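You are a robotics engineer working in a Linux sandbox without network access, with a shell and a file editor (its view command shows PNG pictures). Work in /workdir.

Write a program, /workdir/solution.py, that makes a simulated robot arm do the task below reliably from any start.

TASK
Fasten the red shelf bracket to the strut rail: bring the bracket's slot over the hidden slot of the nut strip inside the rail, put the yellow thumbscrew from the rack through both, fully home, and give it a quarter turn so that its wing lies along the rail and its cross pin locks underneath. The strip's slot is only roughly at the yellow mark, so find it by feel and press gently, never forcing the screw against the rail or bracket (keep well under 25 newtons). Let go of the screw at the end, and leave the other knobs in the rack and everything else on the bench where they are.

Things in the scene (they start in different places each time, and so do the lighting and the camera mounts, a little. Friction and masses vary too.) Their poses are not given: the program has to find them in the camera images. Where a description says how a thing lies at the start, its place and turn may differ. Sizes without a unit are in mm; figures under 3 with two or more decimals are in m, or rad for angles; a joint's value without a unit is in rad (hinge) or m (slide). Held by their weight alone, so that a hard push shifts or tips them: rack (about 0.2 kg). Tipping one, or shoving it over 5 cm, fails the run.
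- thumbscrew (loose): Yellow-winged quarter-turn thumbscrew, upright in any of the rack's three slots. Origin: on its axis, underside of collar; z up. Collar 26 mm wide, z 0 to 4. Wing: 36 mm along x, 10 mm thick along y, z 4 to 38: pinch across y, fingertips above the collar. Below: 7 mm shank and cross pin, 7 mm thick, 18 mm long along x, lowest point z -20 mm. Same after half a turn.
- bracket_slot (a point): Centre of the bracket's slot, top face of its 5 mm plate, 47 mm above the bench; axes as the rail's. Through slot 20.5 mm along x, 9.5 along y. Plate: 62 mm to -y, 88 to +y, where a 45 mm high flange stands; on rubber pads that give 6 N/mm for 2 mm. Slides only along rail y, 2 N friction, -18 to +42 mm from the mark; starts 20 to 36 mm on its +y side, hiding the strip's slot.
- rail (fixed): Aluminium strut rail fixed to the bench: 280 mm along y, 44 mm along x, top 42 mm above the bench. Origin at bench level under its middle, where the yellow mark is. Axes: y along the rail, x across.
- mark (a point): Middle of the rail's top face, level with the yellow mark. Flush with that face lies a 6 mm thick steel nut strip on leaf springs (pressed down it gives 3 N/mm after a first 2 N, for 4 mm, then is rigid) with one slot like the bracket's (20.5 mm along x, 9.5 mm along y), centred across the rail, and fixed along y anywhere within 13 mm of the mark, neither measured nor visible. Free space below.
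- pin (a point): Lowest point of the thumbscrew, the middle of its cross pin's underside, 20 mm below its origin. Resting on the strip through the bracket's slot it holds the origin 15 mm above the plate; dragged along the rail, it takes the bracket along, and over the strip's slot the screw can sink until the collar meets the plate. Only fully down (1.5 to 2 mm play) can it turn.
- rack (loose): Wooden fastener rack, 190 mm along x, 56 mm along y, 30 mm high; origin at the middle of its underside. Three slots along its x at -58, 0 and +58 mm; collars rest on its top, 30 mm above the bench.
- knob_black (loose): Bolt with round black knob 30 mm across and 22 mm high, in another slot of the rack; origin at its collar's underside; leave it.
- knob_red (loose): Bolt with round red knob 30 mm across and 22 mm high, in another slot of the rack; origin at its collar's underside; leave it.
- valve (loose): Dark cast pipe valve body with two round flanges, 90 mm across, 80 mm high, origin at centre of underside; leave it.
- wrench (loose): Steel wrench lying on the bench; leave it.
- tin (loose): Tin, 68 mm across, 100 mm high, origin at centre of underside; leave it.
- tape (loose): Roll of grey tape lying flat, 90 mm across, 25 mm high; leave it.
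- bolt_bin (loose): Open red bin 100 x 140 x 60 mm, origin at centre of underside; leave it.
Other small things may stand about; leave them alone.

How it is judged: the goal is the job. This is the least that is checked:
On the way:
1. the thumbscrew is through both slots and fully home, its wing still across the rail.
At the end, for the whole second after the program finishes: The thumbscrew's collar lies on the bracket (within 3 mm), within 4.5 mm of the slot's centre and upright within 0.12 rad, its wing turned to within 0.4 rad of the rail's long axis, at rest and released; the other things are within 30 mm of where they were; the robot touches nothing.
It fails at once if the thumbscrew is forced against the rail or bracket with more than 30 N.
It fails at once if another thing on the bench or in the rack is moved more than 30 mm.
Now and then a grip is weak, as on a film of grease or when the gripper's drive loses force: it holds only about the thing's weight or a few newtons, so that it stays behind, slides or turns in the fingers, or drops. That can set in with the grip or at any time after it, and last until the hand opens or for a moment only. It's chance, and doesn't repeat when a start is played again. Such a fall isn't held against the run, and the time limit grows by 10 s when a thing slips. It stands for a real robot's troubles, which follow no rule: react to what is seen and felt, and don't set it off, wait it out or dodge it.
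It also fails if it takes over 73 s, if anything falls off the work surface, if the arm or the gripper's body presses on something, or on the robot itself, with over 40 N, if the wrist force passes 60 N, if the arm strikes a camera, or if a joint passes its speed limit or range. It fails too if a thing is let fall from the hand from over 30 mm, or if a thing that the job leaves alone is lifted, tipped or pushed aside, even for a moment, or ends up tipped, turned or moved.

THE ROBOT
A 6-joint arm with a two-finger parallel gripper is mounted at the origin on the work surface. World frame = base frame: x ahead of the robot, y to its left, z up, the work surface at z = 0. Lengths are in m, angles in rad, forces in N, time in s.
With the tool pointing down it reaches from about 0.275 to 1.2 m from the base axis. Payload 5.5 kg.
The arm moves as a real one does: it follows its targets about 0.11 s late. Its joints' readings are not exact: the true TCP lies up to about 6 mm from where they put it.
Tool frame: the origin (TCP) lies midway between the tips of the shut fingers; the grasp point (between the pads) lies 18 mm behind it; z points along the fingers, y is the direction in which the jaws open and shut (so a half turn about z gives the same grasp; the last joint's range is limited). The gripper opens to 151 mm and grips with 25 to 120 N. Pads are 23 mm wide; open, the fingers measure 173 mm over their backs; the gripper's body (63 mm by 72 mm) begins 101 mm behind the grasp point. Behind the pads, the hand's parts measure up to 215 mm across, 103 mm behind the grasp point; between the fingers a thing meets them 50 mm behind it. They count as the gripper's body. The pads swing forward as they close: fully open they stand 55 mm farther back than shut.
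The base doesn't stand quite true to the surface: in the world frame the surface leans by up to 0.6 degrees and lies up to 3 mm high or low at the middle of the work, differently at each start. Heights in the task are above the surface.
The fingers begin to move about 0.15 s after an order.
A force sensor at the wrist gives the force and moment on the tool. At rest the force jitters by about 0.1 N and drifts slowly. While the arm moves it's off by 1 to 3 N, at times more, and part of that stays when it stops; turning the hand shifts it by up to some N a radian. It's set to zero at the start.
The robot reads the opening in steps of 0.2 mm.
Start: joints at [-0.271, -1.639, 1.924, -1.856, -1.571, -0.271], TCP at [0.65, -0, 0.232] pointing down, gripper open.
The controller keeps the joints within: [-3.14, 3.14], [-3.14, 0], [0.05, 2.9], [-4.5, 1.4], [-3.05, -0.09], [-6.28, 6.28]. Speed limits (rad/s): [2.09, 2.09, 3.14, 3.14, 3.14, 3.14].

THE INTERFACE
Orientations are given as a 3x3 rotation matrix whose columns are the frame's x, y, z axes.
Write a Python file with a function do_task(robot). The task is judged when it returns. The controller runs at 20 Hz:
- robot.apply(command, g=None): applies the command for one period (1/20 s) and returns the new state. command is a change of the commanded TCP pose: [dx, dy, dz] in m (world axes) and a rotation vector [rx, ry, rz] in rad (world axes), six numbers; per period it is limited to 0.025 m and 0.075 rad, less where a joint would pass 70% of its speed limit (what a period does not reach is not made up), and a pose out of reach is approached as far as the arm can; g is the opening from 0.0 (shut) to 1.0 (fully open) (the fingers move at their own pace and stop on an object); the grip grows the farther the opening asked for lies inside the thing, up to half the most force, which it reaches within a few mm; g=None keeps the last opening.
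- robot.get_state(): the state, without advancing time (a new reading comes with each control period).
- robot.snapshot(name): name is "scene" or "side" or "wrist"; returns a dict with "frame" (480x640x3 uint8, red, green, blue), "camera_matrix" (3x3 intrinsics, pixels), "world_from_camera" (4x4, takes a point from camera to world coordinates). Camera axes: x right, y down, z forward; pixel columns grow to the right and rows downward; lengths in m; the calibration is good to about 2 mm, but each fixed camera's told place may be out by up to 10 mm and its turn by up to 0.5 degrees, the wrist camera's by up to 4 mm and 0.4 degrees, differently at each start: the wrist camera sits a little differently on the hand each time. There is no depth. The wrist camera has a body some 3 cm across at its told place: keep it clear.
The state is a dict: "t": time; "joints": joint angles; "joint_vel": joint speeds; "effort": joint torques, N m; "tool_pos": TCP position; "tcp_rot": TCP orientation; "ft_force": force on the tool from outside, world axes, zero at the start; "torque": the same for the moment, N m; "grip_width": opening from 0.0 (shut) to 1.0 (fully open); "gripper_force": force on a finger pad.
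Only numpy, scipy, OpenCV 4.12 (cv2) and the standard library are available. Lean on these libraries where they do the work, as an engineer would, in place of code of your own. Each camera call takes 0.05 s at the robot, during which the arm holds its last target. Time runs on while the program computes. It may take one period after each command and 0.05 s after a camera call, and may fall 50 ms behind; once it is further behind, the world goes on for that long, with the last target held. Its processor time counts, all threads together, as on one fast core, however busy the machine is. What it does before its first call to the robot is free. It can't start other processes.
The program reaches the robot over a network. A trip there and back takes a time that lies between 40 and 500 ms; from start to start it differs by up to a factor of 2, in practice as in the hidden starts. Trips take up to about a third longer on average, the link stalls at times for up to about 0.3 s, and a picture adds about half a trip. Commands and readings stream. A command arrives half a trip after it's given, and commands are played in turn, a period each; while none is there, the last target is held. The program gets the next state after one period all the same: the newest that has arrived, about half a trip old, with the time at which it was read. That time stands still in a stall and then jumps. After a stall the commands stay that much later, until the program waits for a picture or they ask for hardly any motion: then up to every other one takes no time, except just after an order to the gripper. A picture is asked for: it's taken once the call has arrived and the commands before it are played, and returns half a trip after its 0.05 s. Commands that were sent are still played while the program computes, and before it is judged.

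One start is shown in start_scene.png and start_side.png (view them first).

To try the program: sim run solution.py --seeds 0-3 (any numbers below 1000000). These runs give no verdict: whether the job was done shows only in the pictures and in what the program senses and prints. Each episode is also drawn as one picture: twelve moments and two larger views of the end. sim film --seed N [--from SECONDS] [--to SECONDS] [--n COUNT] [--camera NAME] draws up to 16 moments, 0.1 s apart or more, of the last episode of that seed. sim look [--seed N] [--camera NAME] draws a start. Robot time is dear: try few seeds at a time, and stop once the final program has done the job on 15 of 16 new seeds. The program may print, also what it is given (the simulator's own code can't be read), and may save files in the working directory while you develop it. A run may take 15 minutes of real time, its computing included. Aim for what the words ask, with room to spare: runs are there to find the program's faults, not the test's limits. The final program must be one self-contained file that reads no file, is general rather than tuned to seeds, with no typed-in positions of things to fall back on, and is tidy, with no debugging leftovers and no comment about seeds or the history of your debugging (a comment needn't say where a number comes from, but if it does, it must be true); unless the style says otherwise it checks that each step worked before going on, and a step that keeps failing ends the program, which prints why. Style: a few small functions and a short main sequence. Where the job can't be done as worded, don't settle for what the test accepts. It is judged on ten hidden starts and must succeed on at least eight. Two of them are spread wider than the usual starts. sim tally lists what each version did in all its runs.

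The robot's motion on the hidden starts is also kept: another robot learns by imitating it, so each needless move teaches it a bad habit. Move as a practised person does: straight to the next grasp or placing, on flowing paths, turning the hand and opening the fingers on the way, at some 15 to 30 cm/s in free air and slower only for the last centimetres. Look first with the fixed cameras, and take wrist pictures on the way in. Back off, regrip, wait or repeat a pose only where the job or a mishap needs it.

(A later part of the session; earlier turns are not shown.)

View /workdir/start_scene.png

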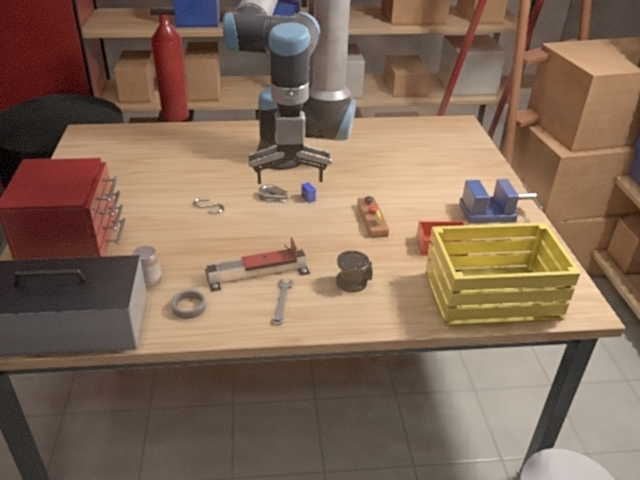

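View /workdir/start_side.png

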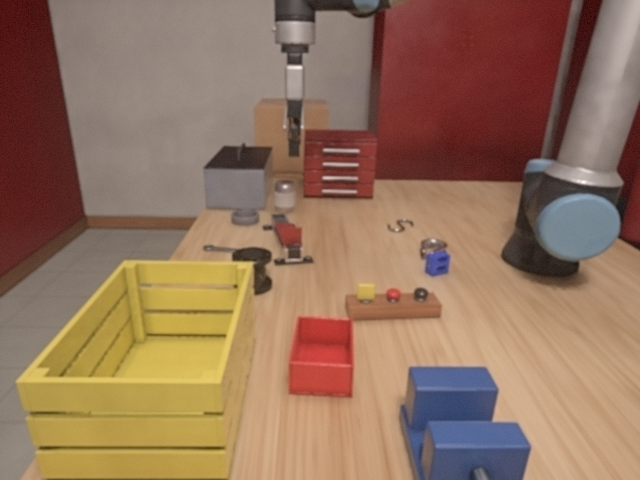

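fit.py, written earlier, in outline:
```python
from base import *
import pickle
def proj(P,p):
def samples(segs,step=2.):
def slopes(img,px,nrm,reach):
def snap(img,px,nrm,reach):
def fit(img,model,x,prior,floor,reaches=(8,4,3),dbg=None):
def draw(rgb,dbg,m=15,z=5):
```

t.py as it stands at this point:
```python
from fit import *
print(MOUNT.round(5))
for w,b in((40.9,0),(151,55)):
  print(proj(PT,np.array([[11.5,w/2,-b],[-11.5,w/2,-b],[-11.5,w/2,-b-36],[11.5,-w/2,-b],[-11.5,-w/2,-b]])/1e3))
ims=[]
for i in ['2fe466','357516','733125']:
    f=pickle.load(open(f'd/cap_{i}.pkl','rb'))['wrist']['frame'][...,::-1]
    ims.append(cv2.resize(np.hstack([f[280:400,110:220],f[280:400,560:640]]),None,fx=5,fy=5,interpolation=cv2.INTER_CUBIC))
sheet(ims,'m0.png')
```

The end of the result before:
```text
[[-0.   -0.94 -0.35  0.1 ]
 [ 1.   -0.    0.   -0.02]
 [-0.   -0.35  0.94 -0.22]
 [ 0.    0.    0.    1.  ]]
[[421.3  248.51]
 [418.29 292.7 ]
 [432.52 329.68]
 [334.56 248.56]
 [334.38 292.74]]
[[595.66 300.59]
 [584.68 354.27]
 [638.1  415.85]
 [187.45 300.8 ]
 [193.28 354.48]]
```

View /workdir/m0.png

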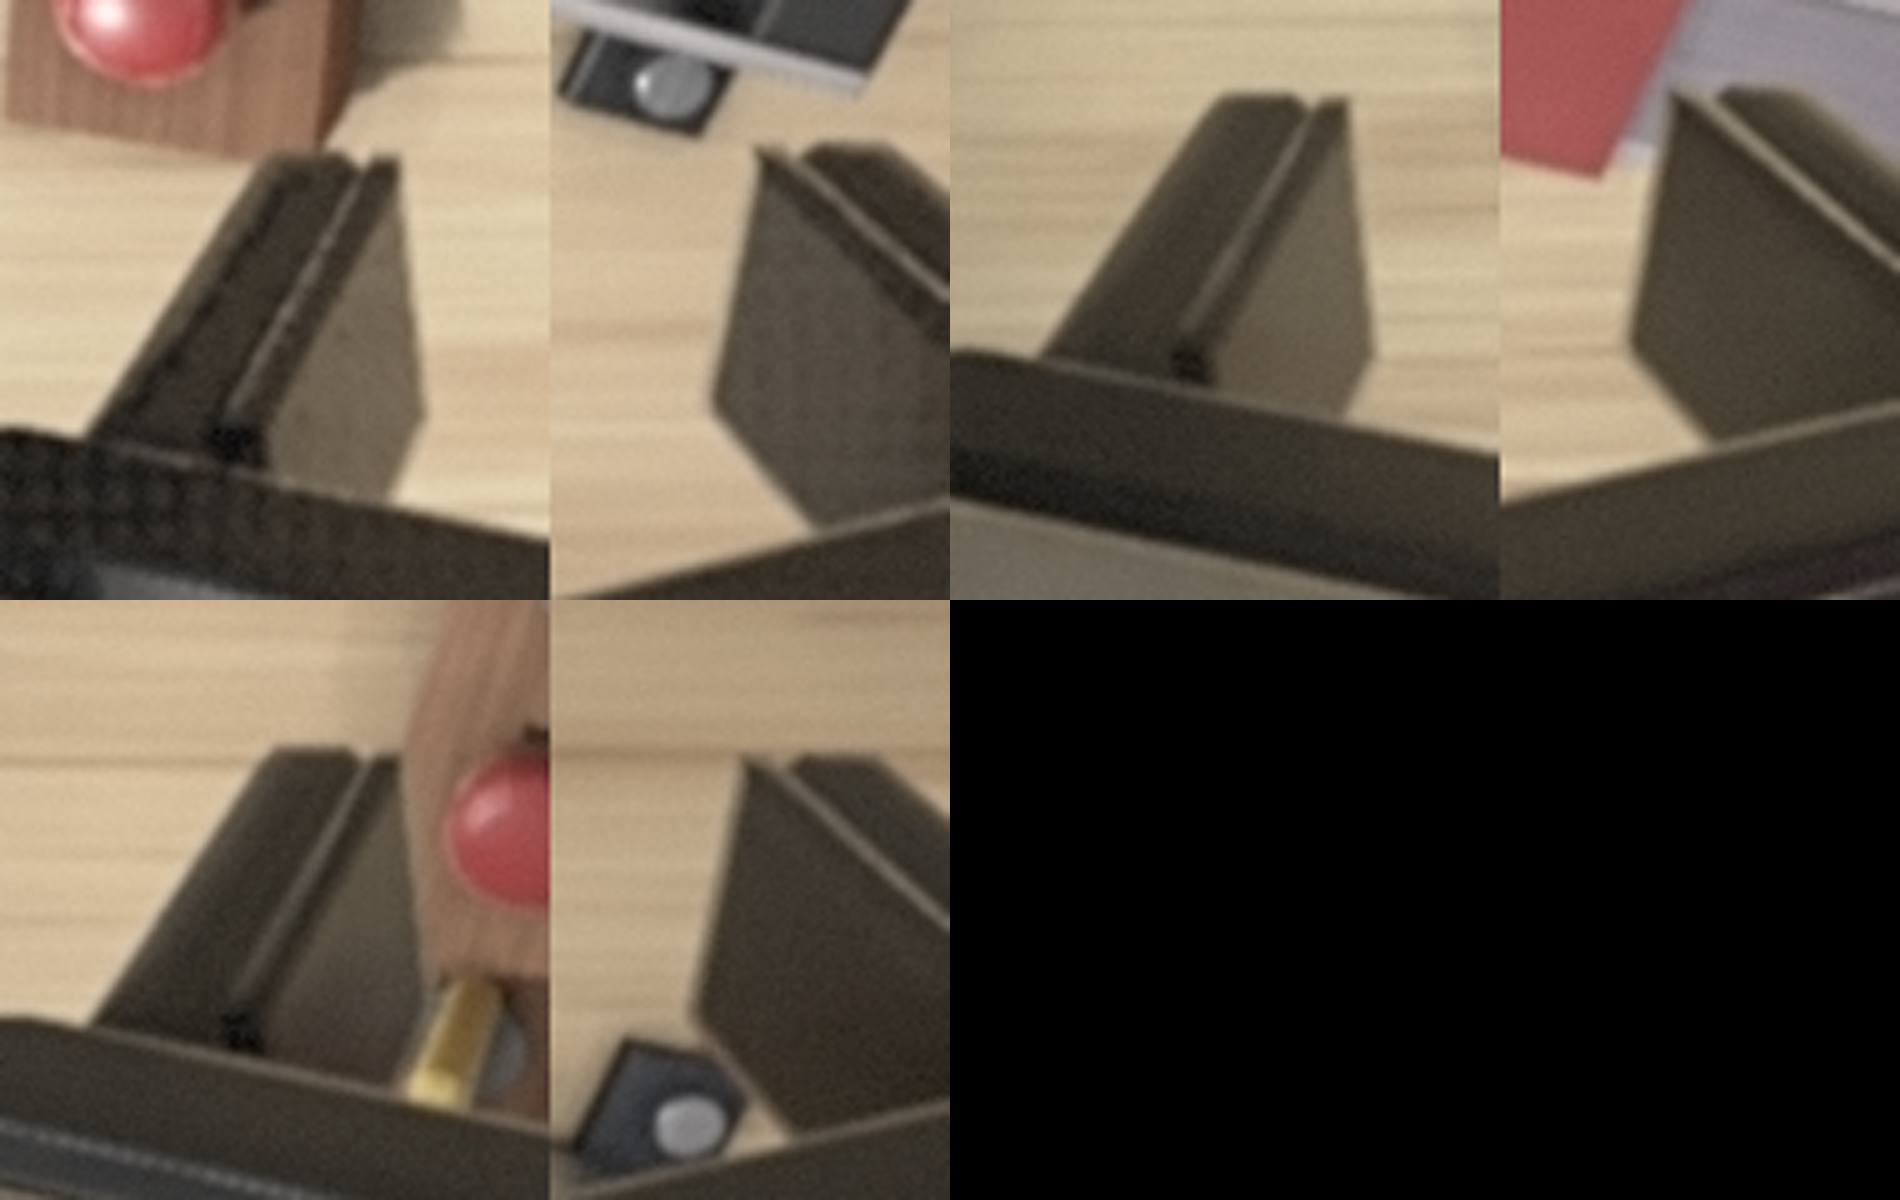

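```bash
cd /workdir; cat > t.py <<'E'
from fit import *
def pads(w,b,depth=12):
    segs=[]
    for s in(1,-1):
        h=s*w/2
        e=[((11.3,h+s*8,-b),(11.3,h+s*3.5,-b)),((10,h,-b),(-10,h,-b)),((-11,h,-b-1),(-11,h,-b-depth))]
        segs+=[x[::-s] for x in e]
    return samples(segs,1.)
def delta(x):
    D=np.eye(4);D[:3,:3]=Rotation.from_rotvec(x[3:6]).as_matrix();D[:3,3]=x[:3]; return D
def Pof(x): return K@np.linalg.inv(MOUNT@delta(x))[:3]
ims=[];X={}
for i in ['2fe466','f0bf68','733125','f012e3','357516','81a6e7']:
    f=pickle.load(open(f'd/cap_{i}.pkl','rb'))['wrist']['frame'].astype(np.float32)
    p,t=pads(151,55);dbg=[]
    x,q=fit(-f.mean(2),lambda x:(proj(Pof(x),p),proj(Pof(x),p+t)),np.zeros(6),np.array([.01]*3+[.007]*3),8,(14,8,4,3),dbg)
    X[i]=x;print(i,MOUNT[:3,:3]@x[:3]*1e3,np.degrees(x[3:]),q,dbg[-1][3].std()); ims.append(draw(f,dbg,z=4))
for i in ['2fe466','357516']:
    w=[x[2] for x in pickle.load(open(f'd/run_{i}.pkl','rb'))['shots'] if x[0]=='wrist']
    for k in(0,1,2):
        f=w[k]['frame'].astype(np.float32);p,t=pads(40.9,0,25);dbg=[]
        x,q=fit(-f.mean(2),lambda x:(proj(Pof(X[i]),p+x),proj(Pof(X[i]),p+t+x)),np.zeros(3),np.array([.0003,.01,.01]),8,(6,4,3),dbg)
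        print(x*1e3,q); ims.append(draw(f,dbg,z=4))
sheet(ims[:3]+ims[6:],'m0.png')
E
python3 t.py
```

View /workdir/m0.png

```text
2fe466 [ 1.94 -0.97  3.33] [-0.03 -0.03  0.19] 0.9857142857142858 0.1991467133285775
f0bf68 [1.32 2.37 2.73] [0.   0.02 0.15] 0.9857142857142858 0.26121175834376226
733125 [ 3.08 -6.62  3.4 ] [-0.04  1.54  0.16] 0.8571428571428571 0.9036894345452957
f012e3 [-0.42  0.08  3.74] [ 0.01 -0.06  0.23] 0.9571428571428572 0.39653630102660253
357516 [-0.82  0.17 -1.23] [ 0.01 -0.09  0.13] 0.9571428571428572 0.32380213669164026
81a6e7 [-2.87 -1.18  0.16] [-0.04 -0.05 -0.25] 0.9428571428571428 0.34184528885945753
[-1.55  0.45  0.71] 0.9270833333333334
[-1.22  0.31 -0.09] 0.96875
[-0.58  0.41 -1.45] 0.875
[-1.06  0.25 -0.84] 0.8020833333333334
[-0.72  0.09 -1.74] 0.9375
[-0.69  0.26 -1.49] 0.96875
```

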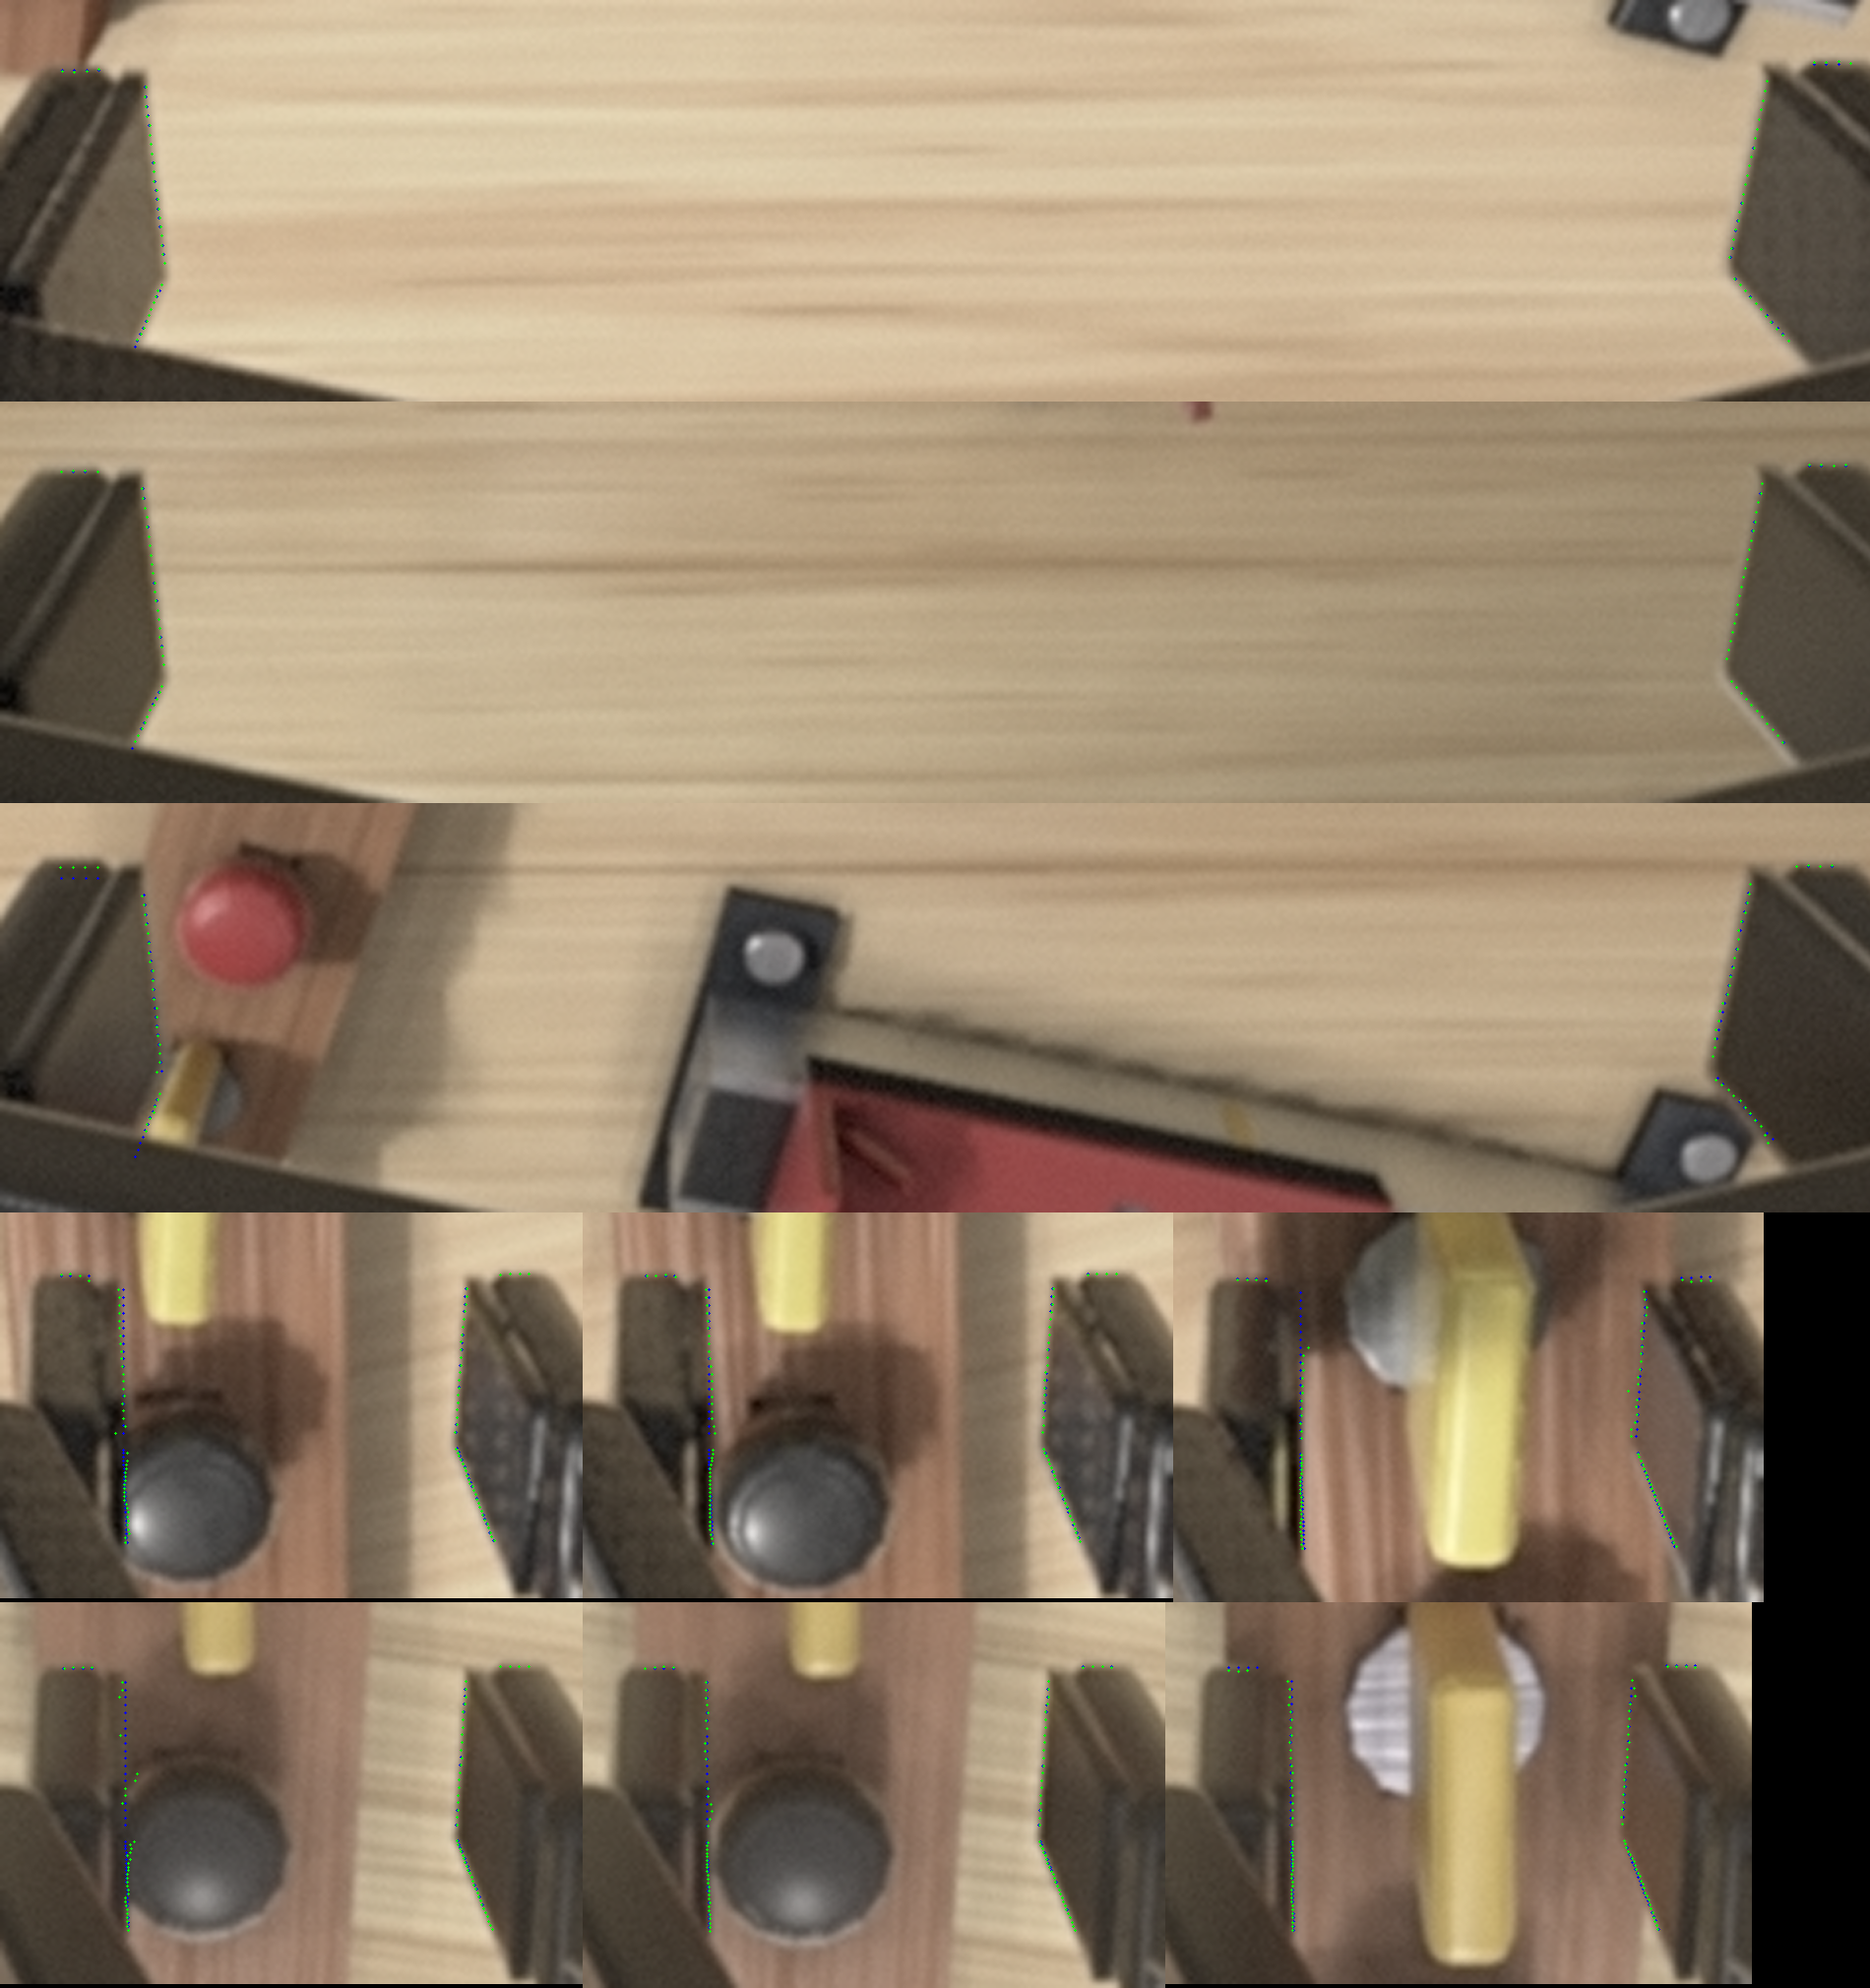

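```bash
cd /workdir; cat >> fit.py <<'E'
def fit(img,model,x,prior,floor,reaches=(8,4,3),dbg=None):
    x0=np.array(x,float);x=x0.copy(); prior=np.array(prior)
    for reach in reaches:
        px,ahead=model(x); t=ahead-px; t/=np.linalg.norm(t,axis=1)[:,None]; nrm=np.c_[t[:,1],-t[:,0]]
        off,pk=snap(img,px,nrm,reach); ok=pk>floor; seen=px+off[:,None]*nrm
        def err(v):
            e=((model(v)[0]-seen)*nrm).sum(1)[ok]
            return np.r_[e/np.sqrt(np.hypot(1,e*6/reach)**1.6),(v-x0)/prior]
        x=least_squares(err,x,x_scale=prior,ftol=1e-4).x
    res=((model(x)[0]-seen)*nrm).sum(1)
    if dbg is not None: dbg.append((model(x)[0],seen,ok,res))
    return x,np.mean(ok&(abs(res)<1))
def pads(w,b,depth=9):
    segs=[]
    for s in(1,-1):
        h=s*w/2
        e=[((11.3,h+s*8,-b),(11.3,h+s*3.5,-b))]*2+[((10,h,-b),(-10,h,-b)),((-11,h,-b-1),(-11,h,-b-depth))]
        segs+=[x[::-s] for x in e]
    return samples(segs,1.)
def delta(x):
    D=np.eye(4);D[:3,:3]=turn(x[3]);D[:3,3]=x[:3]; return D
def calib(f,dbg=None):
    p,t=pads(151,55); Pof=lambda x:K@np.linalg.inv(MOUNT@delta(x))[:3]
    x,q=fit(-f.astype(np.float32).mean(2),lambda x:(proj(Pof(x),p),proj(Pof(x),p+t)),np.zeros(4),[.004]*3+[.004],8,(16,8,4,3),dbg)
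    return delta(x),q
def hull(view,pose,size,z0):
    c=np.array([[a*size[0]/2,b*size[1]/2,z0+k*size[2]] for a in(1,-1) for b in(1,-1) for k in(0,1)])
    px=view.pixels(c/1e3@turn(pose[3]).T+pose[:3]); i=cv2.convexHull(px.astype(np.float32),returnPoints=False)[:,0]
    return [(c[a],c[b]) for a,b in zip(i,np.roll(i,-1))]
def posed(view,pts):
    p,t=pts
    return lambda x:(view.pixels(p@turn(x[3]).T+x[:3]),view.pixels((p+t)@turn(x[3]).T+x[:3]))
E
cat > t.py <<'E'
from fit import *
ims=[]
for i in ['2fe466','f0bf68','733125','f012e3','357516','81a6e7']:
    D,q=calib(pickle.load(open(f'd/cap_{i}.pkl','rb'))['wrist']['frame']);print(MOUNT[:3,:3]@D[:3,3]*1e3,q)
for i,wp,yaw,k,pp,py in [('2fe466',(.677,.165),-.2,-1,(.607,-.07),-.26),('357516',(.606,.093),.18,0,(.56,-.14),-.24)]:
    c=pickle.load(open(f'd/cap_{i}.pkl','rb'))['wrist'];D,_=calib(c['frame'])
    w=[c]+[x[2] for x in pickle.load(open(f'd/run_{i}.pkl','rb'))['shots'] if x[0]=='wrist']
    V=[View(dict(s,world_from_camera=s['world_from_camera']@D)) for s in w]
    for v in V[:4]:
        x=np.array([*wp,.03,yaw]);dbg=[]
        x,q=fit(v.yellow,posed(v,samples(hull(v,x,(36,10,34),4))),x,[.01,.01,.003,.1],.03,(12,6,3),dbg); ims.append(draw(v.rgb,dbg,z=4))
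        r=x.copy(); r[:3]+=turn(x[3])[:,0]*.058*k
        r,q2=fit(v.warm,posed(v,samples(hull(v,r,(190,56,30),-30),3)),r,[.01,.01,.01,.1],.02,(12,6,3),dbg); ims.append(draw(v.rgb,dbg,z=2))
        print('wing',x*1e3,q,'rack',r*1e3,q2)
    for v in [V[0]]+V[6:10]:
        red=v.rgb@np.float32([1,-1,0]); dbg=[]
        def model(x):
            W=25
            segs=[((W,70,0),(W,-62,0)),((W,-62,0),(-W,-62,0)),((-W,-62,0),(-W,70,0)),((10.25,-4,0),(10.25,4,0)),((-9,-4.75,0),(9,-4.75,0)),((9,4.75,0),(-9,4.75,0))]
            return samples(segs,1.5)
        p,t=model(0)
        def m(x):
            q=p.copy(); e=abs(p[:,0])>.0249; q[e,0]*=x[4]/.025; f=p[:,1]<-.0619; q[f,1]=-x[5]
            return posed(v,(q,t))(x)
        x,q=fit(red,m,[*pp,.047,py,.025,.062],[.02,.02,.01,.1,.005,.00001],5,(25,12,6,3),dbg); ims.append(draw(v.rgb,dbg,z=3))
        print('plate',x*1e3,q)
sheet(ims,'m0.png')
E
python3 t.py
```

View /workdir/m0.png

```text
[ 1.83 -1.08  3.3 ] 1.0
[1.32 2.45 2.71] 1.0
[ 2.45 -0.9   1.92] 0.875
[-0.41 -0.16  3.77] 0.9583333333333334
[-0.79 -0.17 -1.13] 1.0
[-3.01 -1.38  0.14] 0.9861111111111112
wing [ 679.48  169.22   28.02 -350.74] 0.5625 rack [ 624.72  178.78   32.68 -204.52] 0.9505494505494505
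wing [ 678.38  165.69   29.64 -300.47] 0.7 rack [ 625.05  176.95   42.17 -210.69] 0.521978021978022
wing [ 678.88  165.35   30.5  -294.26] 0.65 rack [ 624.94  177.34   41.12 -214.68] 0.5659340659340659
wing [ 677.79  164.47   30.07 -270.3 ] 0.4875 rack [ 623.89  176.37   37.07 -207.07] 0.3791208791208791
plate [ 615.01  -77.61   51.47 -284.77   24.91   62.  ] 1.0
plate [ 614.41  -79.19   51.57 -285.39   24.9    62.  ] 0.9915966386554622
plate [ 614.36  -79.36   51.13 -285.84   24.92   62.  ] 1.0
plate [ 613.99  -79.48   50.9  -286.13   24.9    62.  ] 0.9957983193277311
plate [ 614.05  -79.5    51.06 -284.88   25.05   62.  ] 0.9495798319327731
wing [603.93  95.35  28.48 186.16] 0.6375 rack [606.56  94.5   31.92 158.02] 0.978021978021978
wing [605.27  93.68  30.27 230.74] 0.475 rack [607.38  94.15  34.79 156.45] 0.808641975308642
wing [604.61  93.26  28.89 247.97] 0.4625 rack [607.25  94.04  34.41 156.17] 0.8148148148148148
wing [603.67  92.39  28.55 278.92] 0.575 rack [606.07  88.12  25.15 238.12] 0.19230769230769232
plate [ 568.61 -146.36   54.91 -245.81   24.87   62.  ] 0.9831932773109243
plate [ 566.67 -148.97   53.08 -246.56   24.88   62.  ] 0.9873949579831933
plate [ 566.15 -149.32   51.3  -247.91   25.     62.  ] 0.9831932773109243
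plate [ 566.13 -149.21   52.24 -246.82   24.89   62.  ] 0.9957983193277311
plate [ 566.2  -149.15   52.48 -247.08   24.98   62.  ] 0.9369747899159664
```

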